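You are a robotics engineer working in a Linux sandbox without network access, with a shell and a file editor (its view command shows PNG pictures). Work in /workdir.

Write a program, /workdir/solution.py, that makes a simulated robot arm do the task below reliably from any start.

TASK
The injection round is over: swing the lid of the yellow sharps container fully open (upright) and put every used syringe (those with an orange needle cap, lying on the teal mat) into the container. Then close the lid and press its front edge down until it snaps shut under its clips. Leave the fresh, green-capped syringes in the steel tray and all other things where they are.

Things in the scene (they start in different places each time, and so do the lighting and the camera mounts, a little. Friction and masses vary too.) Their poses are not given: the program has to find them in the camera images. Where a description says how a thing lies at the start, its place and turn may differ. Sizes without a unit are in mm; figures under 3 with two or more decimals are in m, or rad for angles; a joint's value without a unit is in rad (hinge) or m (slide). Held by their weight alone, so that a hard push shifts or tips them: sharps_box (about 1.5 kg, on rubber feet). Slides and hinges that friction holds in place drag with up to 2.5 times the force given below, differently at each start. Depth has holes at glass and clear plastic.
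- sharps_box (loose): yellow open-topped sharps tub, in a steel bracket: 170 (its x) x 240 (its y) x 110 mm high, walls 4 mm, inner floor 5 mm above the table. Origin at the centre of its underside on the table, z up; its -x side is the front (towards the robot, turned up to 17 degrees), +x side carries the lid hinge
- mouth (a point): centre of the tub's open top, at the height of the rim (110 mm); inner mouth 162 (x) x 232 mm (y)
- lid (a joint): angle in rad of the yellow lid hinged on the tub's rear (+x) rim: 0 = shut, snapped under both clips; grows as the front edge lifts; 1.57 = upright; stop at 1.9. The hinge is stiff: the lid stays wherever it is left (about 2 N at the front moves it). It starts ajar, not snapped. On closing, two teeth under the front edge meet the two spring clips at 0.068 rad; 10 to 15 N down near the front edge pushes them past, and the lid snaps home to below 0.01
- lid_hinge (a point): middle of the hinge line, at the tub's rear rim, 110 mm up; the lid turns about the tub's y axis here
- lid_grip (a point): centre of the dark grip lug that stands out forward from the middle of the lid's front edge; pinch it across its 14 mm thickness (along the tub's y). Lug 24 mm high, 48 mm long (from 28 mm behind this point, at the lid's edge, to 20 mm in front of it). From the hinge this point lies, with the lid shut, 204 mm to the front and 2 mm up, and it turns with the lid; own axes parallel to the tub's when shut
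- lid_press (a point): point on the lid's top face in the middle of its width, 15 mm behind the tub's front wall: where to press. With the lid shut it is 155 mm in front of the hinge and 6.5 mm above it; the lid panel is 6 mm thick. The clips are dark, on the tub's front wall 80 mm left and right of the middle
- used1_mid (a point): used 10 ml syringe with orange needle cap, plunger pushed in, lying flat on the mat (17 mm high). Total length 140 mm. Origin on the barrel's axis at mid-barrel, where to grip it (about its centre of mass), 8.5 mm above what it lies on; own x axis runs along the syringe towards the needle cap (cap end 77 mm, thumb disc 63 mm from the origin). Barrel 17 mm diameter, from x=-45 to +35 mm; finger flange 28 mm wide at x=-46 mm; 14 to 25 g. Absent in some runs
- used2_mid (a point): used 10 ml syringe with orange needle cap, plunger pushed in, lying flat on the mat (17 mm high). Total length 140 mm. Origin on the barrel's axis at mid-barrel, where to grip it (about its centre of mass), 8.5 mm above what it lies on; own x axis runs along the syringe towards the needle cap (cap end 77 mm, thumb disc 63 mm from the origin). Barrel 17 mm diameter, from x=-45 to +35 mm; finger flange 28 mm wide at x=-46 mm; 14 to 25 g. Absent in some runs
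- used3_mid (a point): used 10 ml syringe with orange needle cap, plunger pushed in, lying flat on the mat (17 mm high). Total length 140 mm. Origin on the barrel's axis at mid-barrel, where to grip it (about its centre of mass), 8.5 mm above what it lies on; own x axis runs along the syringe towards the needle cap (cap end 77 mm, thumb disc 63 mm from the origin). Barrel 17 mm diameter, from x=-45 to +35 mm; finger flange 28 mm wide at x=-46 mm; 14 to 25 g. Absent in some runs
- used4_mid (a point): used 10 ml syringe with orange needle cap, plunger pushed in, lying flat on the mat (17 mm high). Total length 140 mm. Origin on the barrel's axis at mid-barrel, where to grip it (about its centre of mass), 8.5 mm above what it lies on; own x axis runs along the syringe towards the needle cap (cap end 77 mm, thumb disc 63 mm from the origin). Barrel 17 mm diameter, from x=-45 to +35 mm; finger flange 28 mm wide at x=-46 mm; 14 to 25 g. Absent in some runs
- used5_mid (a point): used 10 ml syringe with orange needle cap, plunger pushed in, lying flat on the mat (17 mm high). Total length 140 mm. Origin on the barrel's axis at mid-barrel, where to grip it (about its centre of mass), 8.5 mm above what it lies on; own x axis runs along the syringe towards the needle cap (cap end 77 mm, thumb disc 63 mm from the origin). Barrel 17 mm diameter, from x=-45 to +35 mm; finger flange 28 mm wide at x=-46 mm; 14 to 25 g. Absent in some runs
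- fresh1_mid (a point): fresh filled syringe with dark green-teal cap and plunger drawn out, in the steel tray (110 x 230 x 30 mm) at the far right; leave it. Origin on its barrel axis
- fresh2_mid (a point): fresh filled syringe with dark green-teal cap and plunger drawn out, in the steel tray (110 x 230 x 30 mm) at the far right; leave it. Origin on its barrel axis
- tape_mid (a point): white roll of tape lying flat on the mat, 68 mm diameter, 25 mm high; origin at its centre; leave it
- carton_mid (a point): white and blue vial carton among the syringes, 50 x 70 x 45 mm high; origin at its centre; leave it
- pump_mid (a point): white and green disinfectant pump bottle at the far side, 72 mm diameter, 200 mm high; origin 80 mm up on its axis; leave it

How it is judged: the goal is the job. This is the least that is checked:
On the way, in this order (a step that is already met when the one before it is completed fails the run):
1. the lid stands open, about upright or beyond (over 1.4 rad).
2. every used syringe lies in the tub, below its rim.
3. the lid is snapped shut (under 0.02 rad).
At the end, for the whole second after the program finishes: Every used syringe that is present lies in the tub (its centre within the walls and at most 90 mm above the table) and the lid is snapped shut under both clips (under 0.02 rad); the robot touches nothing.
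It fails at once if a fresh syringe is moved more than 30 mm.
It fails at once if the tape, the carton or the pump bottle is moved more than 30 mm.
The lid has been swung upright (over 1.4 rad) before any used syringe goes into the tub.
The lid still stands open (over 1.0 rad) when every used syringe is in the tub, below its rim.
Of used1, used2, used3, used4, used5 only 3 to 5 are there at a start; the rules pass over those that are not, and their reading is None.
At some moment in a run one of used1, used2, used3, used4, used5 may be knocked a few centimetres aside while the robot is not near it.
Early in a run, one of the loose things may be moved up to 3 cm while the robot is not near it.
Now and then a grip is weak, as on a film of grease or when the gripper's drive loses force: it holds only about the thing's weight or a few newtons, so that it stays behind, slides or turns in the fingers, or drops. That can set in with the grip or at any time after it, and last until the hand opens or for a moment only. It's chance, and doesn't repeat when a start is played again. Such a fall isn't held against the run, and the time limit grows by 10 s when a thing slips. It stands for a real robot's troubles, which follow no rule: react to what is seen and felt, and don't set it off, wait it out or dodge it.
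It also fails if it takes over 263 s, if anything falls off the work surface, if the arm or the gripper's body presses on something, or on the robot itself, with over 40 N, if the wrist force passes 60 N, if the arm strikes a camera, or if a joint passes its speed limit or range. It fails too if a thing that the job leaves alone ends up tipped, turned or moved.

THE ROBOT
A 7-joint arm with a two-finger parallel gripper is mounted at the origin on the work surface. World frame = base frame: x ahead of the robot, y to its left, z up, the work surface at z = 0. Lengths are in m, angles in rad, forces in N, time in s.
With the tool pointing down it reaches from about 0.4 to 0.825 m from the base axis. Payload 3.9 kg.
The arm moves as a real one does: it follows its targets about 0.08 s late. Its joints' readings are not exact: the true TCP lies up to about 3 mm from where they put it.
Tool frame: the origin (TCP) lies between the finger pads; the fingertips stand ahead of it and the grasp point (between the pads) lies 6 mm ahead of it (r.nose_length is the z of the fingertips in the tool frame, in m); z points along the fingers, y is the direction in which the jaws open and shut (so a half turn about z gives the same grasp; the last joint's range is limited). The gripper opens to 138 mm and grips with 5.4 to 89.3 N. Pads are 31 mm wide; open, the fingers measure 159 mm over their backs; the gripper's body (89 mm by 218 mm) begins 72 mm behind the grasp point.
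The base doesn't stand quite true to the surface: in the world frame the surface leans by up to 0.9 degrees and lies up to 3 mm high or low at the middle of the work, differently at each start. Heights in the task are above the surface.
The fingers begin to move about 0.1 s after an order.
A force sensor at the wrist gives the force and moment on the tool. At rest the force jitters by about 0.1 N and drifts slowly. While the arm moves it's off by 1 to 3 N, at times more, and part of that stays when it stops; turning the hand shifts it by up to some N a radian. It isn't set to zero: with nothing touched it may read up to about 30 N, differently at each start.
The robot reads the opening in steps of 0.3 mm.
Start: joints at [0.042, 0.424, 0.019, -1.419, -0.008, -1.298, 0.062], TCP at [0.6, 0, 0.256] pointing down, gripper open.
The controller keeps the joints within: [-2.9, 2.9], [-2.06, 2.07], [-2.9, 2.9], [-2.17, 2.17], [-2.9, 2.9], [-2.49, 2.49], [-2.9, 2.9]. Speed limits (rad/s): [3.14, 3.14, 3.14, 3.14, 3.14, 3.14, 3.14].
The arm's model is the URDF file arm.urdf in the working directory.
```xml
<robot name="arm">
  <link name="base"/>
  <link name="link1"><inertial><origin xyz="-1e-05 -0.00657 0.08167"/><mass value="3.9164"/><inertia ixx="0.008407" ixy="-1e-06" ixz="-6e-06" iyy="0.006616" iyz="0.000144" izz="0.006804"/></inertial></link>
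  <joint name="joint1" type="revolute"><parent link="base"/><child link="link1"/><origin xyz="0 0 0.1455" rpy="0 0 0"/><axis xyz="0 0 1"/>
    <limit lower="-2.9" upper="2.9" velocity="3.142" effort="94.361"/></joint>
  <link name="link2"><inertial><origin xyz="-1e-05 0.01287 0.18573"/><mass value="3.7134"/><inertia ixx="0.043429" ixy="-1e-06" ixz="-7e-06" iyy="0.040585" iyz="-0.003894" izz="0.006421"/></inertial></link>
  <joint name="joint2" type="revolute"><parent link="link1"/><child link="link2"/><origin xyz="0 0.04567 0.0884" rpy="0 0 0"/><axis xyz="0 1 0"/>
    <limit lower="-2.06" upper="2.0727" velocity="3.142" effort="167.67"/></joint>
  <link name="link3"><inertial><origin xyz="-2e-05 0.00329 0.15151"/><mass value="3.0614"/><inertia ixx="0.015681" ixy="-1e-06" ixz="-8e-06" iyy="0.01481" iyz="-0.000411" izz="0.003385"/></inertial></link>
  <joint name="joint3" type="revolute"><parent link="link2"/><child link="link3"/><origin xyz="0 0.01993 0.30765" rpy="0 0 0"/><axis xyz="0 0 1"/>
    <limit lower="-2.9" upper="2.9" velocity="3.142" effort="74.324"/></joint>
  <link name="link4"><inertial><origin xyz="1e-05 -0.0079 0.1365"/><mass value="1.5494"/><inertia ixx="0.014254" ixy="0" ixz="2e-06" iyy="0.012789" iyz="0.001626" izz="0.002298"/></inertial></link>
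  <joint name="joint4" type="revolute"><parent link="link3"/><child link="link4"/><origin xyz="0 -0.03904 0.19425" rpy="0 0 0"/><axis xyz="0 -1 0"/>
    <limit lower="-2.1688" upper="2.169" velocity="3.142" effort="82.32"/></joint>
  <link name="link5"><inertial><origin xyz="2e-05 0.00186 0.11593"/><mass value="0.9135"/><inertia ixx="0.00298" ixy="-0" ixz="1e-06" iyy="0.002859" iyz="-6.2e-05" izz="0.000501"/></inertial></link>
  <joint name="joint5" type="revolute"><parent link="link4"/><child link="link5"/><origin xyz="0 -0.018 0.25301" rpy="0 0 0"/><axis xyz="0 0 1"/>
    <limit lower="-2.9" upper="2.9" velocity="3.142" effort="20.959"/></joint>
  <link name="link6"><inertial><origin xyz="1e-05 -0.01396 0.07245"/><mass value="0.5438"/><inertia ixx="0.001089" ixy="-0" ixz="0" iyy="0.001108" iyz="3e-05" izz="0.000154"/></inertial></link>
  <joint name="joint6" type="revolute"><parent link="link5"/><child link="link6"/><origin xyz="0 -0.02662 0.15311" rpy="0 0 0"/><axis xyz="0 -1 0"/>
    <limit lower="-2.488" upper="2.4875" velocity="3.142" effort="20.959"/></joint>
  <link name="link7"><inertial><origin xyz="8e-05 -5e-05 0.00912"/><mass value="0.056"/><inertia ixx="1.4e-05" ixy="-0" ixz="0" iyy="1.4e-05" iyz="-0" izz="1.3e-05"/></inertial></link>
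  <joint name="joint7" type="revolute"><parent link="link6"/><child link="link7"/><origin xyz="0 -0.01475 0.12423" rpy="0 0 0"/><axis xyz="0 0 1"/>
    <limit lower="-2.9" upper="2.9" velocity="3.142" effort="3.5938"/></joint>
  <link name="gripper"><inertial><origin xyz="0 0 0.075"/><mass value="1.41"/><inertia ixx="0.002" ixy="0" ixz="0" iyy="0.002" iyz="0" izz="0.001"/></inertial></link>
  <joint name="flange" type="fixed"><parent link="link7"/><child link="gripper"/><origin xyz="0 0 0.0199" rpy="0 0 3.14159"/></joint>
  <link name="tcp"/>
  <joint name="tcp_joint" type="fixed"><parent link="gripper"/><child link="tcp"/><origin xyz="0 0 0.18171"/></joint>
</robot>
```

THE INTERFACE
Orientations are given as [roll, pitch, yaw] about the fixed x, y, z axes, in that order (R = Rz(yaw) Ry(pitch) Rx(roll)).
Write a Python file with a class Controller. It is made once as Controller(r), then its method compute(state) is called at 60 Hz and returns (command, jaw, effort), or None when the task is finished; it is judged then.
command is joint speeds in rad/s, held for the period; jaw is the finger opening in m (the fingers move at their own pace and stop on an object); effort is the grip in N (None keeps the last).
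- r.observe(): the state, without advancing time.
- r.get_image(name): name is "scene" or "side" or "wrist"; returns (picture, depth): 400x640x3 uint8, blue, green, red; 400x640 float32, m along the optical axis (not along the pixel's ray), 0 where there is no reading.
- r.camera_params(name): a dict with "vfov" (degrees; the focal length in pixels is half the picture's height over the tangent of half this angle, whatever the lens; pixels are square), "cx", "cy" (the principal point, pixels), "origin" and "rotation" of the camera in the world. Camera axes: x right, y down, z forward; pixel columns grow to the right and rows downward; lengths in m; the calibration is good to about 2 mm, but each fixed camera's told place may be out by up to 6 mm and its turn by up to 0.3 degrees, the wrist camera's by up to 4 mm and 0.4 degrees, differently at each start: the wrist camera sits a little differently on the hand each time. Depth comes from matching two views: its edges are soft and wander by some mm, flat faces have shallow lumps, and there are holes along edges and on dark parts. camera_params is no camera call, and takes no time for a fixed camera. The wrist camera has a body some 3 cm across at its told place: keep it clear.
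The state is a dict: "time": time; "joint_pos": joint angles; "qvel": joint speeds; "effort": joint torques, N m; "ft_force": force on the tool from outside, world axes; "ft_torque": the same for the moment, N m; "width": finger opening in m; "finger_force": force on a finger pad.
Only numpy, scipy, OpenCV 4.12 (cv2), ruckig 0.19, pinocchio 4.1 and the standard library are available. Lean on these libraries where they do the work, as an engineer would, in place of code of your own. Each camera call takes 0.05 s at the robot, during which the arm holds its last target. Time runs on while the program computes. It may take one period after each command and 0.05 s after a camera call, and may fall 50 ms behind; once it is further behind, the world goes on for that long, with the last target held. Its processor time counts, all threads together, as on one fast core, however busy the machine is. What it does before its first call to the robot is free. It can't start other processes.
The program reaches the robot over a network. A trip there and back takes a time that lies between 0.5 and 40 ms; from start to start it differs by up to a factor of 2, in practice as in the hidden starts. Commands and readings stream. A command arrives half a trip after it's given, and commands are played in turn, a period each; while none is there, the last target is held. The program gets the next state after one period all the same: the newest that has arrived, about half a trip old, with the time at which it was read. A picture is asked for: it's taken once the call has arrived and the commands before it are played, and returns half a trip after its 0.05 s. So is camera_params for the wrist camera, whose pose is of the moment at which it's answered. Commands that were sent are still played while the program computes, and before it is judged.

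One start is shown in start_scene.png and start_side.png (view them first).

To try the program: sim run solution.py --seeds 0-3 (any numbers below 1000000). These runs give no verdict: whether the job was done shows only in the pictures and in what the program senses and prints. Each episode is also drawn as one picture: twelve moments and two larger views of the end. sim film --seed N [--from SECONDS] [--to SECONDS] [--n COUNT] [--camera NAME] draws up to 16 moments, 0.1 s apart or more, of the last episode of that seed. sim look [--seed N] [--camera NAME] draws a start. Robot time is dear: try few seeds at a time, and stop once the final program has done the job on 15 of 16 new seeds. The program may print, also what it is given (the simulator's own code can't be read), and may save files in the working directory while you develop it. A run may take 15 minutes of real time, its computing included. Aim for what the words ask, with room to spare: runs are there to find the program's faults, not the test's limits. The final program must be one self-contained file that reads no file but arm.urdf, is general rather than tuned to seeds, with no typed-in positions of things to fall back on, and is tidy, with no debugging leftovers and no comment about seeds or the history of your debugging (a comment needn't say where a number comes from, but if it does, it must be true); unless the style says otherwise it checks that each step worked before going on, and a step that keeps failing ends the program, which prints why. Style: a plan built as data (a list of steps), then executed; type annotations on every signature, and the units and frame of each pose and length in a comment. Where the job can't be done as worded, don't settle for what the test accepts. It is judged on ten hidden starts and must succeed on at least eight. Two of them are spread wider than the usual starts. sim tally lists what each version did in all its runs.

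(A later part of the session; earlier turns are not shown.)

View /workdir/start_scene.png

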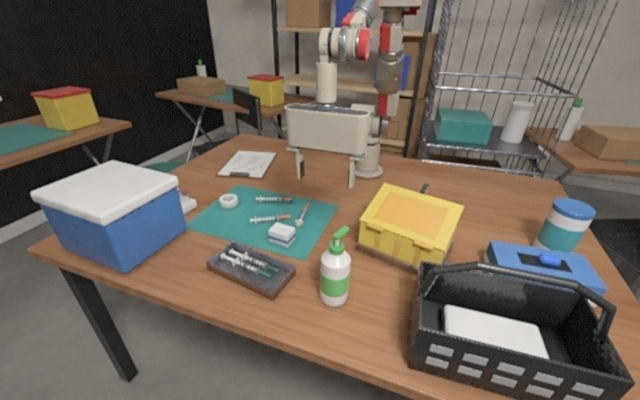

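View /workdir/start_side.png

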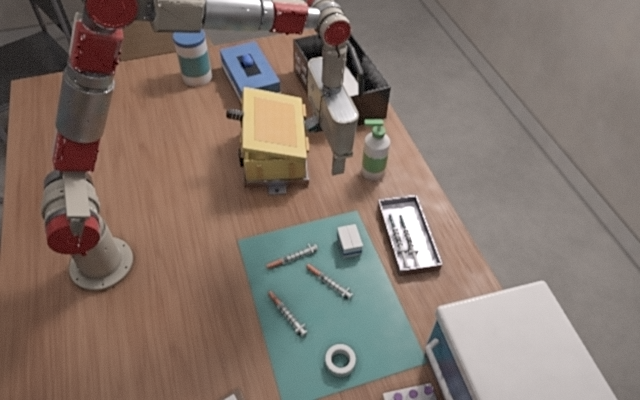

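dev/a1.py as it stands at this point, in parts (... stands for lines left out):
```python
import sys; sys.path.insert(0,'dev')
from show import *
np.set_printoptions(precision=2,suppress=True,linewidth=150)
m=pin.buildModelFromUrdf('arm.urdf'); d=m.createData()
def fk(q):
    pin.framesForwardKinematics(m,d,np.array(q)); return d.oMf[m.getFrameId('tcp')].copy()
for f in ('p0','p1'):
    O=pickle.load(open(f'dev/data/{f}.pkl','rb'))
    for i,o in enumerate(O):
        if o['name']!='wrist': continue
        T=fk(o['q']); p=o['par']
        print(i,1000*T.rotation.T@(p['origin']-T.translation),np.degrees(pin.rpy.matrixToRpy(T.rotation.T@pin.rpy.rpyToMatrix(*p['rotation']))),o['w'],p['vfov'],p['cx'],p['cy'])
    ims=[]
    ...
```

```bash
cd /workdir; cat > solution.py <<'E'
"""Open the sharps container, put every used syringe into it and snap its lid shut.

The job is a list of steps (Job.survey_plan, Job.work_plan); each has an action, a check and a number of tries.
Actions are generators that yield one joint-speed command per control period.

Units are m, rad, s and N throughout. Frames:
  world    the robot's base: x ahead, y left, z up. A "height" is measured from the work surface as a view sees it.
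  tool     origin at the TCP, z along the fingers, y along the jaws' travel, x towards the wrist camera.
  tub      origin under the tub's middle on the surface, x towards the hinge, z up.
  lid      origin at the middle of the hinge line; parallel to the tub frame when the lid is shut.
  syringe  origin at mid-barrel, x towards the cap.
"""
from __future__ import annotations

import itertools
from dataclasses import dataclass, replace
from functools import partial
from typing import Any, Callable, Generator, Iterator

import cv2
import numpy as np
import pinocchio as pin
import ruckig
from scipy.interpolate import CubicSpline
from scipy.optimize import least_squares

Array = np.ndarray
Motion = Generator[Array, None, Any]  # yields joint speeds, rad/s

DT = 1 / 60  # s, control period
UP = np.array([0.0, 0.0, 1.0])  # world frame

# Arm
JOINT_SPEED = 2.0  # rad/s, most that a planned move asks of a joint
JOINT_MARGIN = 0.06  # rad, kept from the ends of each joint's range
ELBOW_BEND = 0.3  # rad, least bend of joint 4, which keeps the arm off its stretched singularity
FAST, CAREFUL, CREEP = 0.40, 0.10, 0.012  # m/s, TCP speeds
TRAVEL_Z = 0.39  # m, world z of the TCP at which the fingers clear the upright lid
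CARRY_Z = 0.21  # m, world z of the TCP at which a hanging syringe clears the rim, and the hand's body the pump
BUMP_FORCE, TOUCH_FORCE = 12.0, 4.0  # N, wrist force that ends a careful move, and a creeping one

# Hand (m, tool frame)
JAW_OPEN = 0.138
PAD_HALF_WIDTH = 0.0155  # along x
FINGER_THICKNESS = 0.012  # along y
FINGER_FACE_X = 0.0135  # the fingers' side that faces the wrist camera
PAD_TOP_Z = -0.033  # the ledge at the pads' upper end
HAND_PARTS = (  # body, wrist camera: (x of the middle, half size in x, half size in y, z of the lower face)
    (0.0, 0.0445, 0.109, -0.066),
    (0.07, 0.03, 0.025, -0.14),
)
EMPTY_WIDTH = 0.005  # m, opening under which the fingers hold nothing

# Container (m)
TUB_HALF = np.array([0.085, 0.120])  # outer half size, tub frame x and y
RIM_HEIGHT = 0.110
HINGE = np.array([0.085, 0.0, RIM_HEIGHT])  # tub frame
LID_GRIP = np.array([-0.204, 0.0, 0.002])  # lid frame
LID_PRESS = np.array([-0.155, 0.0, 0.0065])  # lid frame
LUG_THICKNESS = 0.014
# Solids as (middle, half size), mirrored in y: the walls in the tub frame, the lid's parts in the lid frame.
WALLS = (((0.083, 0, 0.055), (0.002, 0.120, 0.055)), ((-0.083, 0, 0.055), (0.002, 0.120, 0.055)),
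         ((0, 0.118, 0.055), (0.085, 0.002, 0.055)))
PANEL = ((-0.091, 0, 0.0035), (0.085, 0.122, 0.003))
KNUCKLE = ((0.0, 0.070, 0.0), (0.006, 0.023, 0.006))
LUG = ((-0.200, 0, 0.002), (0.024, 0.007, 0.012))
LID_OPEN = 1.74  # rad, a little past upright, to leave room for the hand's body
LID_OPEN_ENOUGH = 1.62  # rad
LID_LOWERED = 0.13  # rad, just above the clips
LID_LOW_ENOUGH = 0.30  # rad, from here down the lid can be pressed
LID_SHUT = 0.02  # rad
LUG_EFFORT = 20.0  # N, light enough for the lug to pivot between the pads
PRESS_FORCE = 27.0  # N, above the clips' 15 N plus the hinge's drag
TUB_HOVER_X = -0.050  # m, tub frame: TCP above the mouth, well clear of the lid
DROP_XS = (-0.034, -0.046)  # m, tub frame: TCP at release, used in turn
DROP_HEIGHT = 0.072  # m, tub frame z of the TCP at release

# Syringe (m, syringe frame)
BARREL_RADIUS = 0.0085
CAP_X, CAP_RADIUS = 0.059, 0.005  # the cap's middle
TIP_X, THUMB_X, FLANGE_X = 0.077, -0.063, -0.046
SYRINGE_EFFORT = 25.0  # N
TIP_GAP = 0.002  # m, fingertips above the surface while they close
HOVER = 0.14  # m, TCP back along the tool's z from a grasp, for the close look


class StepFailed(Exception):
    """A step did not do its work; the message says why."""


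def require(condition: bool, reason: str) -> None:
    if not condition:
        raise StepFailed(reason)


# ---------------------------------------------------------------- geometry

@dataclass(frozen=True)
class Pose:
    """A pose of the tool. With pitch 0 it points straight down; a negative pitch swings the fingers towards tool x."""
    pos: Array  # m, TCP, world frame
    yaw: float  # rad, heading of tool x about world z, not wrapped
    pitch: float = 0.0  # rad

    @property
    def frame(self) -> pin.SE3:
        return pin.SE3(pin.rpy.rpyToMatrix(np.pi, self.pitch, self.yaw), self.pos)

    def backed(self, distance: float) -> Pose:
        """This pose drawn back by `distance` (m) along the tool's z."""
        return replace(self, pos=self.pos - distance * self.frame.rotation[:, 2])

    def at_z(self, z: float) -> Pose:
        """This pose at another world z (m)."""
        return replace(self, pos=np.array([*self.pos[:2], z]))

    def towards(self, goal: Pose, share: float) -> Pose:
        return Pose(self.pos + share * (goal.pos - self.pos), self.yaw + share * (goal.yaw - self.yaw),
                    self.pitch + share * (goal.pitch - self.pitch))


@dataclass(frozen=True)
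class Tub:
    frame: pin.SE3  # m, the tub frame in the world frame
    angle: float  # rad, of the lid

    @property
    def yaw(self) -> float:
        """Heading (rad) of tub x about world z."""
        return float(np.arctan2(self.frame.rotation[1, 0], self.frame.rotation[0, 0]))

    def lid_frame(self, angle: float) -> pin.SE3:
        """The lid frame in the world frame (m) at a lid angle (rad)."""
        return self.frame * pin.SE3(pin.rpy.rpyToMatrix(0.0, angle, 0.0), HINGE)

    def covers(self, point: Array) -> bool:
        """Whether a point (m, world frame) is within the walls, seen from above."""
        return bool(np.all(np.abs(self.frame.actInv(point)[:2]) < TUB_HALF))

    def holds(self, syringe: Syringe) -> bool:
        top = max(self.frame.actInv(syringe.at(x))[2] for x in (TIP_X, THUMB_X))  # m, tub frame
        return self.covers(syringe.mid) and top < RIM_HEIGHT


@dataclass(frozen=True)
class Syringe:
    mid: Array  # m, mid-barrel, world frame
    axis: Array  # unit vector towards the cap, world frame
    flat: bool  # lies on the work surface or the mat, not on another thing

    def at(self, x: float) -> Array:
        """The point (m, world frame) of the axis at syringe-frame x (m)."""
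        return self.mid + x * self.axis

    def owns(self, points: Array) -> Array:
        """Which points (m, world frame) are part of this syringe."""
        x = (points - self.mid) @ self.axis
        off_axis = np.linalg.norm(points - self.mid - x[:, None] * self.axis, axis=1)
        return (x > THUMB_X - 0.007) & (x < TIP_X + 0.007) & (off_axis < np.where(x < FLANGE_X + 0.009, 0.019, 0.013))


def in_frame(frame: pin.SE3, points: Array) -> Array:
    """World-frame points (m) expressed in `frame`."""
    return (points - frame.translation) @ frame.rotation


def signed_distance(excess: Array) -> Array:
    """Signed distance (m) to a box, from how far each point lies beyond it along each of its axes (m)."""
    return np.linalg.norm(np.maximum(excess, 0), axis=-1) + np.minimum(excess.max(axis=-1), 0)


def solid_distance(points: Array, solid: tuple) -> Array:
    """Signed distance (m) to a solid that is mirrored in y, from points (m) in that solid's frame."""
    folded = np.column_stack([points[:, 0], np.abs(points[:, 1]), points[:, 2]])
    return signed_distance(np.abs(folded - solid[0]) - solid[1])


def thinned(points: Array, cell: float) -> Array:
    """One of the points (m) from each cube of side `cell` (m)."""
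    keys = np.floor(points / cell).astype(np.int64) @ np.array([1 << 40, 1 << 20, 1])
    return points[np.unique(keys, return_index=True)[1]]


def heading(yaw: float | Array) -> Array:
    """Level unit vectors, world frame, for headings in rad."""
    return np.stack([np.cos(yaw), np.sin(yaw), np.zeros_like(yaw)], axis=-1)


# ---------------------------------------------------------------- perception

class View:
    """One colour and depth picture, with its pixels as world-frame points (m) and heights (m) above the surface."""

    def __init__(self, picture: Array, depth: Array, params: dict, shift: Array, tool: pin.SE3) -> None:
        """`shift` (m, world frame) corrects the camera's told place; `tool` is the tool frame in the world."""
        self.hsv = cv2.cvtColor(picture, cv2.COLOR_BGR2HSV)
        self.focal = depth.shape[0] / 2 / np.tan(np.radians(params["vfov"]) / 2)  # pixels
        self.centre = np.array([params["cx"], params["cy"]])  # pixels
        self.camera = pin.SE3(pin.rpy.rpyToMatrix(*params["rotation"]), np.asarray(params["origin"]) + shift)
        rows, cols = np.indices(depth.shape)
        rays = np.dstack([(cols - self.centre[0]) / self.focal, (rows - self.centre[1]) / self.focal,
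                          np.ones(depth.shape)])
        self.rays = rays @ self.camera.rotation.T  # world frame
        self.points = self.camera.translation + self.rays * depth[..., None]

        kernel = np.ones((3, 3), np.uint8)
        holes = cv2.morphologyEx((depth == 0).astype(np.uint8), cv2.MORPH_CLOSE, kernel)
        self.holes = cv2.morphologyEx(holes, cv2.MORPH_OPEN, kernel) > 0
        local = in_frame(tool, self.points)
        on_hand = (np.abs(local[..., 0]) < 0.06) & (np.abs(local[..., 1]) < 0.12) & (local[..., 2] < 0.03)
        reach = np.hypot(self.points[..., 0], self.points[..., 1])  # m, from the base axis
        self.valid = (depth > 0) & ~on_hand & (reach > 0.2) & (reach < 1.1) & (self.points[..., 0] > 0)
        # Readings along a step in depth float between its two sides.
        step = cv2.dilate(depth, kernel) - cv2.erode(np.where(depth > 0, depth, np.float32(99)), kernel)
        self.solid = self.valid & (step < 0.035 * depth)
        self.plane = self._fit_surface()  # world z (m) of the surface = plane . (x, y, 1)
        self.height = self.height_of(self.points)

    def _fit_surface(self) -> Array:
        points = self.points[::4, ::4][self.valid[::4, ::4]]
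        terms = np.column_stack([points[:, :2], np.ones(len(points))])
        plane = np.zeros(3)
        for tolerance in (0.02, 0.008, 0.004, 0.003, 0.002, 0.002):  # m
            near = np.abs(points[:, 2] - terms @ plane) < tolerance
            require(near.sum() > 200, "the work surface is not in view")
            plane = np.linalg.lstsq(terms[near], points[near, 2], rcond=None)[0]
        return plane

    def height_of(self, points: Array) -> Array:
        """Heights (m) of world-frame points (m)."""
        return points[..., 2] - points[..., :2] @ self.plane[:2] - self.plane[2]

    def surface_frame(self, x: float, y: float, yaw: float) -> pin.SE3:
        """The frame that stands on the surface at world x, y (m) with the heading `yaw` (rad)."""
        lean = pin.rpy.rpyToMatrix(self.plane[1], -self.plane[0], 0.0)
        return pin.SE3(lean @ pin.rpy.rpyToMatrix(0.0, 0.0, yaw), np.array([x, y, self.plane @ [x, y, 1]]))

    def coloured(self, hue: tuple[int, int], saturation: int) -> Array:
        """Valid pixels within a range of OpenCV hues, which may wrap, and above a saturation."""
        turn = (self.hsv[..., 0].astype(int) - hue[0]) % 180
        return self.valid & (turn <= (hue[1] - hue[0]) % 180) & (self.hsv[..., 1] > saturation)

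    def sample(self, mask: Array, points: Array) -> Array:
        """The mask's values where world-frame points (m) appear; False outside the picture."""
        local = in_frame(self.camera, points)
        pixel = np.rint(local[..., :2] / local[..., 2:] * self.focal + self.centre).astype(int)
        inside = np.clip(pixel, 0, np.array(mask.shape[::-1]) - 1)
        return mask[inside[..., 1], inside[..., 0]] & np.all(inside == pixel, axis=-1)

    def cast(self, mask: Array, point: Array, normal: Array) -> Array:
        """Where the masked pixels' rays meet the plane through `point` (all world frame, m)."""
        rays = self.rays[mask]
        return self.camera.translation + rays * ((point - self.camera.translation) @ normal / (rays @ normal))[:, None]

    def obstacles(self, low: float) -> Array:
        """Points (m, world frame) of what stands higher than `low` (m), up to the top of the upright lid."""
        return thinned(self.points[self.solid & (self.height > low) & (self.height < 0.345)], 0.004)


def camera_offset(view: View, tool: pin.SE3, width: float) -> Array:
    """What to add (m, tool frame) to the wrist camera's place to see the fingers, `width` (m) apart, where they are."""
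    x, y, z = in_frame(tool, view.points).reshape(-1, 3).T
    beside = np.abs(y) - width / 2
    on_pads = (np.abs(x) < 0.006) & (np.abs(z + 0.008) < 0.012) & (np.abs(beside) < 0.007)
    left, right = y[on_pads & (y < 0)], y[on_pads & (y > 0)]
    require(min(len(left), len(right)) > 30, "the finger pads are not in view")
    middle = (np.median(left) + np.median(right)) / 2
    beside = np.abs(y - middle) - width / 2
    face = x[(np.abs(beside - 0.006) < 0.003) & (np.abs(z + 0.015) < 0.02) & (np.abs(x - FINGER_FACE_X) < 0.007)]
    ledge = z[(np.abs(beside - 0.0015) < 0.0008) & (np.abs(x) < 0.007) & (np.abs(z - PAD_TOP_Z) < 0.007)]
    require(min(len(face), len(ledge)) > 10, "the fingers' edges are not in view")
    return np.array([FINGER_FACE_X - np.median(face), -middle, PAD_TOP_Z - np.median(ledge)])


def largest_patch(points: Array) -> Array:
    """The middle (m, world x and y) of the largest connected area that world-frame points (m) cover."""
    cell = 0.015  # m
    corner = points[:, :2].min(axis=0)
    index = ((points[:, :2] - corner) / cell).astype(int)
    grid = np.zeros(index.max(axis=0) + 1, np.uint8)
    grid[index[:, 0], index[:, 1]] = 1
    _, _, stats, middles = cv2.connectedComponentsWithStats(grid)
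    return corner + cell * (middles[1 + np.argmax(stats[1:, cv2.CC_STAT_AREA])][::-1] + 0.5)


def find_patch(views: list[View], name: str, hue: tuple[int, int], saturation: int,
               heights: tuple[float, float]) -> Array:
    """The middle (m, world x and y) of the largest patch of a colour within a range of heights (m)."""
    points = np.vstack([v.points[v.coloured(hue, saturation) & (v.height > heights[0]) & (v.height < heights[1])]
                        for v in views])
    require(len(points) > 300, f"the {name} is not in view")
    return largest_patch(points)


def tub_distance(tub: Tub, points: Array) -> Array:
    """Signed distance (m) from world-frame points (m) to the container's walls and lid."""
    by_tub, by_lid = in_frame(tub.frame, points), in_frame(tub.lid_frame(tub.angle), points)
    return np.min([solid_distance(by_tub, wall) for wall in WALLS]
                  + [solid_distance(by_lid, part) for part in (PANEL, KNUCKLE, LUG)], axis=0)


def fit_tub(views: list[View], near: Array, yaw: float) -> Tub:
    """Fit the container's place, heading and lid angle, from a guess `near` (m, world x and y) and `yaw` (rad)."""
    def model(p: Array) -> Tub:
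        return Tub(views[0].surface_frame(*p[:3]), p[3])

    def misfit(p: Array, cloud: Array) -> Array:
        return tub_distance(model(p), cloud)

    points = np.vstack([view.obstacles(0.06) for view in views])
    points = points[np.hypot(*(points[:, :2] - near).T) < 0.21]
    require(len(points) > 400, "the container is not in view")
    points = points[::len(points) // 2500 + 1]
    guesses = [np.array([*near, yaw, angle]) for angle in np.arange(0.0, 1.95, 0.1)]
    best = min(guesses, key=lambda p: np.minimum(np.abs(misfit(p, points[::4])), 0.04).sum())
    for gate, scale, stride in ((0.05, 0.006, 4), (0.015, 0.003, 2), (0.005, 0.002, 1)):  # m, m, every n-th point
        cloud = points[np.abs(misfit(best, points)) < gate][::stride]
        require(len(cloud) > 80, "the container's shape does not fit what is in view")
        best = least_squares(misfit, best, args=(cloud,), loss="soft_l1", f_scale=scale, x_scale=[1, 1, 8, 8],
                             ftol=1e-5, max_nfev=25).x
    distance = np.abs(misfit(best, points))
    require((distance < 0.006).sum() > 0.7 * (distance < 0.03).sum(), "the container's shape fits poorly")
    return model(best)


def find_syringes(view: View) -> list[Syringe]:
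    """The used syringes in a view: an orange cap above the surface, in line with a clear barrel's hole in the depth."""
    caps = view.coloured((172, 13), 60) & (view.height > 0.005) & (view.height < 0.16)
    caps = cv2.morphologyEx(caps.astype(np.uint8), cv2.MORPH_OPEN, np.ones((2, 2), np.uint8)) > 0
    seeds = thinned(view.points[caps], 0.004)  # m, world frame: candidates for the middle of a cap
    holes_nearby = cv2.dilate(view.holes.astype(np.uint8), np.ones((61, 61), np.uint8)) > 0
    seeds = seeds[view.sample(holes_nearby, seeds)]
    if not len(seeds):
        return []
    seeds = seeds[::len(seeds) // 500 + 1]
    yaws = np.radians(np.arange(0, 360, 4))
    along, across = heading(yaws), heading(yaws + np.pi / 2)

    def cover(mask: Array, xs: Array, ys: tuple) -> Array:
        """For each seed and heading, the share of a grid of syringe-frame places (m) that falls on the mask."""
        grid = np.stack([(x - CAP_X) * along + y * across for x in xs for y in ys], axis=1)
        return view.sample(mask, seeds[:, None, None] + grid).mean(axis=-1)

    cap_cover = cover(caps, CAP_X + np.linspace(-0.013, 0.013, 5), (0.0,))
    barrel_cover = cover(view.holes, np.linspace(-0.035, 0.030, 6), (-0.005, 0.005))
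    score = np.where((cap_cover > 0.5) & (barrel_cover > 0.55), cap_cover + barrel_cover, 0.0)
    found = []
    while score.max() > 0:
        seed, turn = np.unravel_index(score.argmax(), score.shape)
        syringe = refine_syringe(view, caps, seeds[seed], along[turn])
        score[seed] = 0
        if syringe is not None:
            score[syringe.owns(seeds)] = 0
            if not any(np.linalg.norm(other.mid - syringe.mid) < 0.012 for other in found):
                found.append(syringe)
    return found


def refine_syringe(view: View, caps: Array, seed: Array, axis: Array) -> Syringe | None:
    """Fit a syringe to the pixels around a guess: a point on its cap (m) and its axis, both in the world frame."""
    raised = view.valid & (view.height > 0.006)
    mid, normal = seed - CAP_X * axis - CAP_RADIUS * UP, UP

    def strip(mask: Array, low: float, high: float, half_width: float) -> tuple[Array, Array]:
        """The masked pixels over a strip of the syringe frame (m): cast onto its plane, and as measured."""
        cast = view.cast(mask, mid, normal)
        x, y = (cast - mid) @ axis, (cast - mid) @ np.cross(normal, axis)
        keep = (x > low) & (x < high) & (np.abs(y) < half_width)
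        return cast[keep], view.points[mask][keep]

    for _ in range(3):
        cap, cap_points = strip(caps, CAP_X - 0.026, CAP_X + 0.026, 0.010)
        barrel, _ = strip(view.holes, -0.040, 0.032, 0.013)
        _, tail_points = strip(raised, THUMB_X, FLANGE_X + 0.003, 0.007)
        if min(len(cap), len(barrel)) < 12:
            return None
        cap_middle, barrel_middle = cap.mean(axis=0), barrel.mean(axis=0)
        # Heights (m) of the axis at the cap and at the tail, from the tops of these opaque parts.
        cap_height = np.percentile(view.height_of(cap_points), 75) - CAP_RADIUS
        tail_height = cap_height
        if len(tail_points) > 5:
            tail_height = np.percentile(view.height_of(tail_points), 75) - BARREL_RADIUS + 0.002
        flat = max(cap_height, tail_height) < BARREL_RADIUS + 0.006
        rise = 0.0 if flat else np.clip((cap_height - tail_height) / (CAP_X - FLANGE_X), -0.8, 0.8)
        level = heading(np.arctan2(*(cap_middle - barrel_middle)[1::-1]))
        axis = np.sqrt(1 - rise ** 2) * level + rise * UP
        normal = np.cross(axis, np.cross(UP, level))
        mid = cap_middle + (cap_height - view.height_of(cap_middle)) * UP - CAP_X * axis
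    return Syringe(mid, axis, bool(flat))


def above_rim(view: View, tub: Tub) -> Array:
    """Points (m, world frame) of anything that lies on the open tub's rim or sticks out of its mouth."""
    points = view.obstacles(RIM_HEIGHT + 0.004)
    x, y, _ = in_frame(tub.frame, points).T
    return points[(x > -TUB_HALF[0] + 0.008) & (x < TUB_HALF[0] - 0.018) & (np.abs(y) < TUB_HALF[1] + 0.01)]


# ---------------------------------------------------------------- motion

def profile(distance: float, speed: float, ramp: float) -> Iterator[float]:
    """Places from 0 to `distance`, one per period, at up to `speed` (same unit per s), reached in about `ramp` s."""
    request, trajectory = ruckig.InputParameter(1), ruckig.Trajectory(1)
    request.current_position, request.target_position = [0.0], [distance]
    request.max_velocity, request.max_acceleration = [speed], [speed / ramp]
    request.max_jerk = [speed / ramp / min(ramp, 0.25)]
    ruckig.Ruckig(1).calculate(request, trajectory)
    for time in np.arange(DT, trajectory.duration + DT, DT):
        yield trajectory.at_time(min(time, trajectory.duration))[0][0]


class Arm:
    """Kinematics and motion primitives. Joint 3 stays where it starts, which leaves one solution for a pose."""
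    MOVING = [0, 1, 3, 4, 5, 6]

    def __init__(self, state: dict) -> None:
        self.model = pin.buildModelFromUrdf("arm.urdf")
        self.data = self.model.createData()
        self.tcp = self.model.getFrameId("tcp")
        self.state = state
        self.q = np.array(state["joint_pos"])  # rad, where the joints are meant to be
        start = self.forward(self.q)
        self.pose = Pose(start.translation, float(np.arctan2(start.rotation[1, 0], start.rotation[0, 0])))
        self.jaw, self.effort = JAW_OPEN, SYRINGE_EFFORT  # m, N

    @property
    def tool(self) -> pin.SE3:
        """The tool frame in the world frame (m), by the joints' readings."""
        return self.forward(np.array(self.state["joint_pos"]))

    @property
    def force(self) -> Array:
        """The wrist force (N, world axes), with the sensor's offset still in it."""
        return np.array(self.state["ft_force"])

    @property
    def holding(self) -> bool:
        return self.jaw == 0 and self.state["width"] > EMPTY_WIDTH

    def forward(self, q: Array) -> pin.SE3:
        pin.framesForwardKinematics(self.model, self.data, q)
        return self.data.oMf[self.tcp].copy()

    def solve(self, pose: Pose, guess: Array | None = None) -> Array | None:
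        """Joint angles (rad) for a pose, or None if it is out of reach."""
        if guess is None:
            azimuth = np.arctan2(pose.pos[1], pose.pos[0])
            guess = np.array([azimuth, 0.4, self.q[2], -1.4, 0.0, -1.3, azimuth - pose.yaw])
        q, goal = guess.copy(), pose.frame
        for _ in range(30):
            error = pin.log6(self.forward(q).actInv(goal)).vector
            if np.abs(error).max() < 1e-6:
                within = np.all(np.abs(q) < self.model.upperPositionLimit - JOINT_MARGIN) and q[3] < -ELBOW_BEND
                return q if within else None
            jacobian = pin.computeFrameJacobian(self.model, self.data, q, self.tcp, pin.LOCAL)[:, self.MOVING]
            step = np.linalg.lstsq(jacobian, error, rcond=None)[0]
            q[self.MOVING] += step / max(1.0, np.abs(step).max() / 0.4)
        return None

    def reaches(self, *poses: Pose) -> bool:
        return all(self.solve(pose) is not None for pose in poses)

    def within_reach(self, pose: Pose) -> Pose:
        """The pose, drawn towards the base axis as far as is needed to reach it."""
        for scale in np.arange(1.0, 0.6, -0.02):
            nearer = replace(pose, pos=pose.pos * [scale, scale, 1])
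            if self.reaches(nearer):
                return nearer
        raise StepFailed(f"the arm cannot get near {pose.pos.round(3)}")

    def _advance(self, q: Array, pose: Pose) -> Array:
        speeds, self.q, self.pose = (q - self.q) / DT, q, pose
        return speeds

    def track(self, pose: Pose) -> Motion:
        """Go to a pose close by within one period."""
        q = self.solve(pose, self.q)
        require(q is not None and np.abs(q - self.q).max() < 1.3 * JOINT_SPEED * DT, "the path leaves the arm's reach")
        yield self._advance(q, pose)

    def move(self, goal: Pose, speed: float = FAST, until: Callable[[], bool] = lambda: False) -> Motion:
        """Move on a straight line at up to `speed` (m/s). Returns True if `until` stopped the move early."""
        start, shares, path = self.pose, np.linspace(0, 1, 16), [self.q]
        for share in shares[1:]:
            path.append(self.solve(start.towards(goal, share), path[-1]))
            require(path[-1] is not None, f"the way to {goal.pos.round(3)} leaves the arm's reach")
        turn = np.abs(np.diff(path, axis=0)).max() / shares[1]  # rad per whole path, at the steepest place
        seconds = max(np.linalg.norm(goal.pos - start.pos) / speed, turn / JOINT_SPEED, 0.02)
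        spline = CubicSpline(shares, path)
        for share in profile(1.0, 1 / seconds, 0.1 + 0.7 * speed):
            yield self._advance(spline(share), start.towards(goal, share))
            if until():
                return True
        return False

    def probe(self, goal: Pose, speed: float, limit: float) -> Motion:
        """Move until the wrist force changes by `limit` (N). Returns True on contact, with the pressure taken off."""
        rest = yield from self.rest_force()
        touches = []  # m, world frame: the TCP while the force is over the limit

        def touched() -> bool:
            if np.linalg.norm(self.force - rest) > limit:
                touches.append(self.tool.translation)
            return len(touches) > 1

        start = self.pose
        if not (yield from self.move(goal, speed, touched)):
            yield from self.wait(0.15, touched)
        if touches:
            way = goal.pos - start.pos
            yield from self.move(start.towards(goal, (touches[0] - start.pos) @ way / (way @ way)), CAREFUL)
        return bool(touches)

    def wait(self, seconds: float, until: Callable[[], bool] = lambda: False) -> Motion:
        for _ in range(round(seconds / DT)):
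            yield np.zeros(7)
            if until():
                return

    def rest_force(self) -> Motion:
        """Returns the wrist force (N, world axes), averaged while the arm stands still."""
        readings = []
        for _ in range(6):
            yield np.zeros(7)
            readings.append(self.force)
        return np.mean(readings, axis=0)

    def settle(self) -> Motion:
        """Let the arm come to rest in free space, and trim away the offset between its targets and its readings."""
        yield from self.wait(0.25)
        for _ in range(round(1.2 / DT)):
            error = self.q - self.state["joint_pos"]
            if np.linalg.norm(self.tool.translation - self.pose.pos) < 0.001 and np.abs(error).max() < 0.003:
                break
            yield 2.5 * error
        yield from self.wait(0.1)

    def open_to(self, width: float) -> Motion:
        """Set the opening (m) and wait for it."""
        self.jaw = width
        yield from self.wait(2.0, lambda: abs(self.state["width"] - width) < 0.002)

    def grip(self, effort: float) -> Motion:
        """Close with `effort` (N) until the fingers stand still."""
        self.jaw, self.effort = 0.0, effort
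        yield from self.wait(0.25)
        for _ in range(15):
            width = self.state["width"]
            yield from self.wait(0.15)
            if abs(self.state["width"] - width) < 0.0005:
                return

    def rise(self) -> Motion:
        """Go up to the travel height."""
        if self.pose.pos[2] < TRAVEL_Z - 0.005:
            if not self.reaches(self.pose.at_z(TRAVEL_Z)) and self.pose.pos[2] < CARRY_Z:
                yield from self.move(self.within_reach(self.pose.at_z(CARRY_Z)))
            yield from self.move(self.within_reach(self.pose.at_z(TRAVEL_Z)))

    def travel(self, goal: Pose) -> Motion:
        """Go to a pose over the top of everything."""
        if np.linalg.norm((goal.pos - self.pose.pos)[:2]) > 0.04 or abs(goal.yaw - self.pose.yaw) > 0.2:
            yield from self.rise()
            if goal.pos[2] < TRAVEL_Z - 0.005:
                yield from self.move(self.within_reach(goal.at_z(TRAVEL_Z)))
        yield from self.move(goal)


# ---------------------------------------------------------------- grasp planning

@dataclass(frozen=True)
class Grasp:
    syringe: Syringe
    pose: Pose  # of the tool when the fingers close
    opening: float  # m, on the way down
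    score: float  # m, room to spare less the price of an awkward grasp


def hand_clearance(pose: Pose, opening: float, nose: float, obstacles: Array) -> float:
    """Room (m) between obstacles (m, world frame) and the space that the hand sweeps on its way down to a pose.

    `opening` is that of the jaws and `nose` the fingertips' z, both in m in the tool frame.
    """
    x, y, z = in_frame(pose.frame, obstacles).T

    def room(middle: float, half_x: float, half_y: float, bottom: float) -> float:
        excess = np.column_stack([np.abs(x - middle) - half_x, np.abs(y) - half_y, z - bottom])
        return float(signed_distance(excess).min(initial=1.0))

    fingers = room(0.0, PAD_HALF_WIDTH, opening / 2 + FINGER_THICKNESS, nose)
    return min(fingers, min(room(*part) for part in HAND_PARTS) - 0.005)


def plan_grasp(arm: Arm, nose: float, syringe: Syringe, obstacles: Array) -> Grasp | None:
    """The plainest grasp of a syringe that keeps clear of the obstacles (m, world frame), if there is one."""
    obstacles = obstacles[np.hypot(*(obstacles - syringe.mid)[:, :2].T) < 0.28]
    obstacles = obstacles[~syringe.owns(obstacles)]
    direction = np.arctan2(syringe.axis[1], syringe.axis[0])
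    options = []
    for x, half_turns, skew, pitch in itertools.product(
            (0.0, -0.012, 0.012, -0.024, 0.026, CAP_X),  # m, syringe frame: where to grip
            (-2, -1, 0, 1, 2), (0.0, -0.3, 0.3, -0.6, 0.6), (0.0, -0.3, 0.3)):  # skew and pitch in rad
        yaw = direction + half_turns * np.pi + skew
        if abs(yaw - arm.pose.yaw) < 1.2 * np.pi:
            price = 0.06 * abs(x) + 0.01 * (abs(skew) + abs(pitch)) + 0.0003 * abs(yaw - arm.pose.yaw)
            options.append((price, x, yaw, skew, pitch))
    plenty, best = 0.008, None  # m, room beyond which more is worth nothing
    for price, x, yaw, skew, pitch in sorted(options):
        if best is not None and best.score >= plenty - price:
            break
        # The lowest edge of the fingertips ends just above the underside of the barrel.
        tips = syringe.at(x) + (TIP_GAP - BARREL_RADIUS + PAD_HALF_WIDTH * abs(np.sin(pitch))) * UP
        pose = Pose(tips, yaw, pitch).backed(nose)
        span = 2 * (BARREL_RADIUS + PAD_HALF_WIDTH * abs(np.sin(skew))) / np.cos(skew)  # m, taken up between the pads
        for play in (0.012, 0.008, 0.005, 0.003):  # m, between each pad and the barrel
            room = min(hand_clearance(pose, span + 2 * play, nose, obstacles), 0.8 * play, plenty)
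            if room > 0 and (best is None or room - price > best.score):
                if not arm.reaches(pose.backed(-0.01), pose.backed(HOVER)):
                    break
                best = Grasp(syringe, pose, span + 2 * play, room - price)
    return best


# ---------------------------------------------------------------- the job

@dataclass(frozen=True)
class Step:
    name: str
    act: Callable[[], Motion]
    check: Callable[[], Motion]  # raises StepFailed unless the action did its work
    tries: int


class Job:
    """The plan's steps, and what they have learnt about the scene."""
    tub: Tub
    mat: Array  # m, world x and y of the mat's middle

    def __init__(self, robot: Any, arm: Arm) -> None:
        self.robot, self.arm = robot, arm
        self.nose = float(robot.nose_length)  # m, fingertips' z in the tool frame
        self.camera_shift = np.zeros(3)  # m, tool frame: correction of the wrist camera's place
        self.scenery = np.empty((0, 3))  # m, world frame: tall things, as of the last search
        self.expected = 0  # used syringes seen at the start
        self.stowed = 0  # used syringes that went into the tub

    def survey_plan(self) -> list[Step]:
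        return [
            Step("calibrate the wrist camera", self.calibrate, self.check_calibration, 3),
            Step("find the container and the mat", self.find_tub_and_mat, self.check_lid_in_reach, 3),
            Step("count the used syringes", self.count_syringes, self.check_count, 3),
        ]

    def work_plan(self) -> list[Step]:
        return [
            Step("open the lid", partial(self.swing_lid, LID_OPEN), self.check_lid_open, 5),
            *[Step(f"stow syringe {n + 1} of {self.expected}", self.stow_one, self.check_rim_clear, 5)
              for n in range(self.expected)],
            Step("stow any that is left", self.stow_rest, self.check_all_stowed, 4),
            Step("lower the lid", partial(self.swing_lid, LID_LOWERED), self.check_lid_lowered, 5),
            Step("press the lid shut", self.press_lid, self.check_lid_shut, 4),
        ]

    # Looking

    def snapshot(self, name: str) -> View:
        picture, depth = self.robot.get_image(name)
        params, tool = self.robot.camera_params(name), self.arm.tool
        shift = tool.rotation @ self.camera_shift if name == "wrist" else np.zeros(3)
        return View(picture, depth, params, shift, tool)

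    def look(self) -> Motion:
        """Returns the wrist camera's view once the arm is at rest."""
        yield from self.arm.settle()
        return self.snapshot("wrist")

    def look_at_tub(self) -> Motion:
        """Update the tub's pose and lid angle from here. Returns the view."""
        view = yield from self.look()
        self.tub = fit_tub([view], self.tub.frame.translation[:2], self.tub.yaw)
        return view

    def look_at_lid(self) -> Motion:
        """Update the tub's pose and lid angle from above the lug. Returns the view."""
        self.arm.jaw = JAW_OPEN
        lug = self.lug_pose(self.tub.angle, 0.0)
        above = lug.at_z(max(lug.pos[2] + 0.085, 0.30))
        yield from self.arm.travel(self.arm.within_reach(replace(above, pos=above.pos + 0.02 * heading(lug.yaw))))
        yield from self.arm.open_to(JAW_OPEN)
        return (yield from self.look_at_tub())

    def viewpoints(self) -> list[Pose]:
        """Poses that overlook the mat (the first), and then all the places where a dropped syringe may lie."""
        tub = self.tub.frame.translation[:2]
        between = (self.mat + tub) / 2
        places = (self.mat + [-0.06, 0], self.mat + [0.07, -0.08], between + [0.09, 0], tub + [-0.10, 0.04],
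                  between + [-0.14, -0.08])  # m, world x and y of the TCP
        return [self.arm.within_reach(Pose(np.array([*place, TRAVEL_Z]), 0.0)) for place in places]

    def search(self, viewpoints: list[Pose]) -> Motion:
        """Returns the first view that shows used syringes outside the tub, and those syringes; else the last view."""
        self.arm.jaw = JAW_OPEN
        for viewpoint in viewpoints:
            yield from self.arm.travel(viewpoint)
            view = yield from self.look()
            strays = self.strays(view)
            if strays:
                self.scenery = np.vstack([v.obstacles(0.06) for v in (view, *self.fixed_views())])
                break
        return view, strays

    def fixed_views(self) -> list[View]:
        return [self.snapshot(name) for name in ("scene", "side")]

    def strays(self, view: View) -> list[Syringe]:
        return [syringe for syringe in find_syringes(view) if not self.tub.holds(syringe)]

    # Survey

    def calibrate(self) -> Motion:
        self.camera_shift = np.zeros(3)
        view = yield from self.look()
        self.camera_shift = camera_offset(view, self.arm.tool, self.arm.state["width"])

    def check_calibration(self) -> Motion:
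        view = yield from self.look()
        left = camera_offset(view, self.arm.tool, self.arm.state["width"])  # m, tool frame
        require(np.linalg.norm(left) < 0.002, "the fingers still appear off their place")

    def find_tub_and_mat(self) -> Motion:
        yield from self.arm.rise()
        yield from self.arm.settle()
        views = self.fixed_views()
        self.mat = find_patch(views, "teal mat", (72, 100), 35, (-0.012, 0.012))
        self.tub = fit_tub(views, find_patch(views, "yellow container", (15, 35), 70, (0.05, 0.2)), 0.0)

    def check_lid_in_reach(self) -> Motion:
        yield from self.arm.wait(DT)
        self.lug_pitch(LID_OPEN)

    def count_syringes(self) -> Motion:
        _, strays = yield from self.search(self.viewpoints())
        self.expected = len(strays)

    def check_count(self) -> Motion:
        yield from self.arm.wait(DT)
        require(self.expected > 0, "no used syringe is in view")

    # Lid

    def lug_pose(self, angle: float, pitch: float) -> Pose:
        """The tool's pose for pinching the lug at a lid angle (rad), with the tool at `pitch` (rad)."""
        return Pose(self.tub.lid_frame(angle).act(LID_GRIP), self.tub.yaw, pitch).backed(0.003)

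    def lug_pitch(self, goal: float) -> float:
        """The least tilt (rad) of the tool with which it can take the lid to the angle `goal` (rad)."""
        for pitch in (0.0, -0.15, 0.15, -0.3, 0.3, -0.45):
            ends = [self.lug_pose(angle, pitch) for angle in (self.tub.angle, goal)]
            if self.arm.reaches(*[pose.backed(gap) for pose in ends for gap in (-0.015, 0.075)]):
                return pitch
        raise StepFailed("the lid's lug is out of reach")

    def swing_lid(self, goal: float) -> Motion:
        """Pinch the lug, take the lid to the angle `goal` (rad) and let go."""
        arm = self.arm
        yield from self.look_at_lid()
        for _ in range(3):
            before = self.lug_pose(self.tub.angle, 0.0)
            view = yield from self.look_at_lid()
            if np.linalg.norm(self.lug_pose(self.tub.angle, 0.0).pos - before.pos) < 0.01:
                break
        by_lid = in_frame(self.tub.lid_frame(self.tub.angle), view.points[view.valid])
        require((np.abs(solid_distance(by_lid[by_lid[:, 0] < -0.185], LUG)) < 0.003).sum() > 20,
                "the lug is not where the lid's fit puts it")
        pinch = self.lug_pose(self.tub.angle, self.lug_pitch(goal))
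        arm.jaw = 0.06
        yield from arm.move(pinch.backed(0.06))
        yield from arm.settle()
        try:
            require(not (yield from arm.probe(pinch, CAREFUL, BUMP_FORCE)), "the fingers hit something at the lug")
            rest = yield from arm.rest_force()
            yield from arm.grip(LUG_EFFORT)
            require(abs(arm.state["width"] - LUG_THICKNESS) < 0.005, "the fingers missed the lug")
            yield from self.follow_hinge(goal, rest)
        except StepFailed:
            yield from self.leave_lug()
            raise
        yield from self.leave_lug()

    def follow_hinge(self, goal: float, rest: Array) -> Motion:
        """Move the lug to the lid angle `goal` (rad), giving way to forces across its arc.

        `rest` is the wrist force (N, world axes) with nothing touched.
        """
        arm, start, pitch = self.arm, self.tub.angle, self.arm.pose.pitch
        give = arm.pose.pos - self.lug_pose(start, pitch).pos  # m, world frame
        for turned in profile(goal - start, 0.5, 0.5):
            angle = start + turned
            force, tangent = arm.force - rest, self.tub.lid_frame(angle).rotation[:, 2]
            require(np.linalg.norm(force) < 25, "the lid resists")
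            require(arm.holding, "the lug slipped out of the fingers")
            across = force - (force @ tangent) * tangent
            excess = max(0.0, 1 - 2.5 / max(np.linalg.norm(across), 1e-6))  # share above a 2.5 N dead band
            give += 0.0015 * excess * across * DT  # 1.5 mm/s per N
            pose = self.lug_pose(angle, pitch)
            yield from arm.track(replace(pose, pos=pose.pos + give))
            self.tub = replace(self.tub, angle=angle)
        yield from arm.wait(0.25)

    def leave_lug(self) -> Motion:
        yield from self.arm.open_to(0.06)
        yield from self.arm.move(self.arm.pose.backed(0.06))

    def check_lid_open(self) -> Motion:
        yield from self.look_at_lid()
        require(self.tub.angle > LID_OPEN_ENOUGH, f"the lid stands at only {self.tub.angle:.2f} rad")

    def check_lid_lowered(self) -> Motion:
        yield from self.look_at_lid()
        require(self.tub.angle < LID_LOW_ENOUGH, f"the lid still stands at {self.tub.angle:.2f} rad")

    def press_lid(self) -> Motion:
        """Push on the lid's front with closed fingers until it is home or the force is reached."""
        arm, tub = self.arm, self.tub
        touch, home = (Pose(tub.lid_frame(angle).act(LID_PRESS), tub.yaw).backed(self.nose)
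                       for angle in (tub.angle, 0.0))
        above = home.at_z(touch.pos[2] + 0.02)
        arm.jaw, arm.effort = 0.0, 2 * SYRINGE_EFFORT
        yield from arm.travel(above.backed(0.05).at_z(max(arm.pose.pos[2], above.pos[2])))
        yield from arm.move(above)
        yield from arm.settle()
        rest = yield from arm.rest_force()
        firm = 0.0  # s, for which the push has been near its full force
        for _ in range(round(15 / DT)):
            push = (arm.force - rest)[2]
            firm = firm + DT if push > PRESS_FORCE - 4 else 0.0
            if firm > 0.3 or arm.pose.pos[2] < home.pos[2] - 0.02:
                break
            top_speed = 0.02 if arm.pose.pos[2] > home.pos[2] + 0.018 else 0.007  # m/s
            speed = np.clip(0.0007 * (PRESS_FORCE - push), -top_speed, top_speed)
            yield from arm.track(arm.pose.backed(-speed * DT))
        yield from arm.move(above, CAREFUL)

    def check_lid_shut(self) -> Motion:
        yield from self.arm.move(self.arm.pose.backed(0.06))
        yield from self.look_at_lid()
        require(self.tub.angle < LID_SHUT, f"the lid has not snapped: it stands at {self.tub.angle:.3f} rad")

    # Syringes

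    def choose_grasp(self, view: View, wanted: list[Syringe], seen: list[Syringe]) -> Grasp:
        """The best grasp of any wanted syringe. As a last resort the fingers may push other used syringes aside."""
        clear_parts = thinned(view.cast(view.holes, wanted[0].mid, UP), 0.004)
        obstacles = np.vstack([view.obstacles(0.007), self.scenery, clear_parts])
        for cloud in (obstacles, obstacles[~np.any([syringe.owns(obstacles) for syringe in seen], axis=0)]):
            grasps = [plan_grasp(self.arm, self.nose, syringe, cloud) for syringe in wanted]
            grasps = [grasp for grasp in grasps if grasp is not None]
            if grasps:
                return max(grasps, key=lambda grasp: grasp.score)
        raise StepFailed(f"the hand has no room, or no reach, to grip the syringe at {wanted[0].mid.round(3)}")

    def beside_tub(self, point: Array) -> bool:
        """Whether a TCP place (m, world frame) is so far to the tub's side that the turning hand clears the lid."""
        return bool(abs(self.tub.frame.actInv(point)[1]) > TUB_HALF[1] + 0.14)

    def aim(self, grasp: Grasp) -> Motion:
        """Hover over a grasp and plan it anew from close by, until it stays put. Returns the final grasp."""
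        for _ in range(3):
            hover = grasp.pose.backed(HOVER)
            direct = self.beside_tub(self.arm.pose.pos) and self.beside_tub(hover.pos)
            yield from (self.arm.move if direct else self.arm.travel)(hover)
            view = yield from self.look()
            seen = self.strays(view)
            near = [syringe for syringe in seen if np.linalg.norm(syringe.mid - grasp.syringe.mid) < 0.08]
            require(bool(near), "the syringe is no longer where it was seen")
            syringe = min(near, key=lambda other: np.linalg.norm(other.mid - grasp.syringe.mid))
            planned, grasp = grasp.pose, self.choose_grasp(view, [syringe], seen)
            if np.linalg.norm(grasp.pose.pos - planned.pos) < 0.025 and abs(grasp.pose.yaw - planned.yaw) < 0.35:
                return grasp
        raise StepFailed("the syringe's place does not stay the same from look to look")

    def pick(self, grasp: Grasp) -> Motion:
        """Grip a syringe and lift it."""
        arm, pose = self.arm, grasp.pose
        arm.jaw = grasp.opening
        yield from arm.move(pose.backed(HOVER))
        yield from arm.move(pose.backed(0.055))
        yield from arm.open_to(grasp.opening)
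        yield from arm.settle()
        blocked = yield from arm.probe(pose.backed(0.02), CAREFUL, BUMP_FORCE)
        if not blocked:
            overrun = 0.007 if grasp.syringe.flat else 0.0  # m, past the planned depth, to feel for the surface
            if (yield from arm.probe(pose.backed(-overrun), CREEP, TOUCH_FORCE)):
                blocked = arm.pose.pos[2] > pose.pos[2] + 0.006
                yield from arm.move(arm.pose.backed(TIP_GAP), CAREFUL)
        if not blocked:
            yield from arm.grip(SYRINGE_EFFORT)
        yield from arm.move(pose.backed(0.04), CAREFUL)
        yield from arm.move(pose.backed(HOVER))
        require(not blocked, "the fingers hit something on the way down")
        require(arm.holding, "the syringe stayed behind")

    def tub_pose(self, x: float, y: float, z: float, side: float) -> Pose:
        """The tool at a tub-frame place (m), with tool x along the tub's y (side 1) or against it (side -1)."""
        return Pose(self.tub.frame.act(np.array([x, y, z])), self.tub.yaw + side * np.pi / 2)

    def carry(self, overhang: float) -> Motion:
        """Take the held syringe, whose middle lies `overhang` (m) along tool x, into the tub and let go of it."""
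        arm = self.arm
        side = 1.0 if arm.pose.yaw > self.tub.yaw else -1.0
        y = -side * overhang  # m, tub frame: the TCP's place that centres the syringe
        last_held = arm.tool.translation  # m, world frame

        def watch() -> bool:
            nonlocal last_held
            if arm.holding:
                last_held = arm.tool.translation
            return False

        hover = self.tub_pose(TUB_HOVER_X, y, CARRY_Z, side)
        if self.beside_tub(arm.pose.pos):
            gate_y = np.sign(self.tub.frame.actInv(arm.pose.pos)[1]) * (TUB_HALF[1] + 0.11)
            route = [arm.within_reach(arm.pose.at_z(CARRY_Z)), self.tub_pose(TUB_HOVER_X, gate_y, CARRY_Z, side), hover]
        else:
            route = [arm.within_reach(arm.pose.at_z(TRAVEL_Z)), hover.at_z(TRAVEL_Z), hover]
        for waypoint in route:
            yield from arm.move(waypoint, FAST, watch)
            require(arm.holding or self.tub.covers(last_held), "the syringe fell on the way")
        yield from self.look_at_tub()
        require(self.tub.angle > 1.55, f"the lid has sunk to {self.tub.angle:.2f} rad")
        if arm.holding:
            x = DROP_XS[self.stowed % len(DROP_XS)]
            yield from arm.move(self.tub_pose(x, y, CARRY_Z - 0.01, side))
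            yield from arm.probe(self.tub_pose(x, y, DROP_HEIGHT, side), CAREFUL, BUMP_FORCE)
            yield from arm.open_to(min(arm.state["width"] + 0.016, 0.045))
            yield from arm.wait(0.3)
            yield from arm.move(self.tub_pose(x, y, CARRY_Z - 0.01, side))
        self.stowed += 1

    def stow_one(self) -> Motion:
        """Put one used syringe into the tub. Returns False if none is to be found outside it."""
        if self.arm.holding:
            yield from self.carry(0.0)
            return True
        view, strays = yield from self.search(self.viewpoints())
        if not strays:
            return False
        grasp = yield from self.aim(self.choose_grasp(view, strays, strays))
        yield from self.pick(grasp)
        yield from self.carry(grasp.pose.frame.actInv(grasp.syringe.at((TIP_X + THUMB_X) / 2))[0])
        return True

    def stow_rest(self) -> Motion:
        while (yield from self.stow_one()):
            yield from self.check_rim_clear()

    def check_rim_clear(self) -> Motion:
        side = 1.0 if self.arm.pose.yaw > self.tub.yaw else -1.0
        yield from self.arm.travel(self.tub_pose(TUB_HOVER_X, -side * 0.025, CARRY_Z + 0.03, side))
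        view = yield from self.look_at_tub()
        require(len(above_rim(view, self.tub)) < 6, "something sticks out above the tub's rim")
        self.stowed = max(self.stowed, sum(self.tub.holds(syringe) for syringe in find_syringes(view)))

    def check_all_stowed(self) -> Motion:
        yield from self.check_rim_clear()
        require(self.stowed >= self.expected, f"only {self.stowed} of {self.expected} syringes are accounted for")


class Controller:
    """Executes the job's plan, one control period per call."""

    def __init__(self, r: Any) -> None:
        cv2.setNumThreads(1)
        self.arm = Arm(r.observe())
        self.job = Job(r, self.arm)
        self.program = self.run()

    def compute(self, state: dict) -> tuple[Array, float, float] | None:
        self.arm.state = state
        speeds = next(self.program, None)
        return None if speeds is None else (speeds, self.arm.jaw, self.arm.effort)

    def run(self) -> Motion:
        try:
            for make_plan in (self.job.survey_plan, self.job.work_plan):
                for step in make_plan():
                    yield from self.execute(step)
            self.report(f"done: {self.job.stowed} syringes stowed, lid at {self.job.tub.angle:.3f} rad")
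        except StepFailed as failure:
            self.report(f"stopped: {failure}")
        yield from self.arm.wait(0.3)

    def execute(self, step: Step) -> Motion:
        for attempt in range(1, step.tries + 1):
            try:
                yield from step.act()
                yield from step.check()
            except StepFailed as failure:
                reason = str(failure)
                self.report(f"{step.name}: try {attempt} failed: {reason}")
            else:
                self.report(f"{step.name}: ok")
                return
        raise StepFailed(f"could not {step.name} in {step.tries} tries: {reason}")

    def report(self, text: str) -> None:
        print(f"[{self.arm.state['time']:6.1f} s] {text}")
E
cat > dev/t1.py <<'E'
import sys,time,pickle; sys.path.insert(0,'.')
from solution import *
np.set_printoptions(precision=4,suppress=True,linewidth=150)
ims=[]
for f in ('p0','p1'):
    O=pickle.load(open(f'dev/data/{f}.pkl','rb')); arm=Arm({'joint_pos':O[0]['q']})
    def V(i,sh=np.zeros(3)):
        o=O[i];T=arm.forward(np.array(o['q'])); return View(*o['img'],o['par'],T.rotation@sh,T),T
    t=time.process_time();v,T=V(2);print('view',time.process_time()-t); sh=camera_offset(v,T,O[2]['w']);print(sh,camera_offset(*V(3,sh),O[3]['w']))
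    vs=[V(10)[0],V(11)[0]]
    print(find_patch(vs,'m',(72,100),35,(-.012,.012))); c=find_patch(vs,'y',(15,35),70,(.05,.2));print(c)
    t=time.process_time();tub=fit_tub(vs,c,0.);print(tub.frame.translation,tub.yaw,tub.angle,time.process_time()-t)
    for i,dd in ((3,(0,0)),(4,(0,0)),(4,(.03,0)),(4,(-.02,.03))):
        t=time.process_time();tb=fit_tub([V(i,sh)[0]],tub.frame.translation[:2]+dd,tub.yaw);print(i,tb.frame.translation,tb.yaw,tb.angle,time.process_time()-t)
    row=[]
    for i in (5,6,7,8):
        v=V(i,sh)[0];t=time.process_time();S=find_syringes(v);print('view',i,time.process_time()-t)
        im=O[i]['img'][0].copy()
        for s in sorted(S,key=lambda s:s.mid[1]):
            print('   ',s.mid,np.degrees(np.arctan2(s.axis[1],s.axis[0])).round(1),s.axis[2],s.flat)
            l=in_frame(v.camera,np.array([s.at(TIP_X),s.mid,s.at(THUMB_X)]));p=np.rint(l[:,:2]/l[:,2:]*v.focal+v.centre).astype(int)
            cv2.line(im,p[0],p[2],(255,0,0));cv2.circle(im,p[1],3,(0,0,255))
        row.append(im)
        if i==5:
            ob=np.vstack([v.obstacles(.007)]+[x.obstacles(.06) for x in vs[:0]])
            for s in S:
                t=time.process_time();g=plan_grasp(arm,.017,s,ob);print(g and (g.pose,g.opening,g.score),time.process_time()-t)
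    ims.append(np.vstack(row))
cv2.imwrite('dev/v.png',np.hstack(ims))
E
OMP_NUM_THREADS=1 OPENBLAS_NUM_THREADS=1 python dev/t1.py
```

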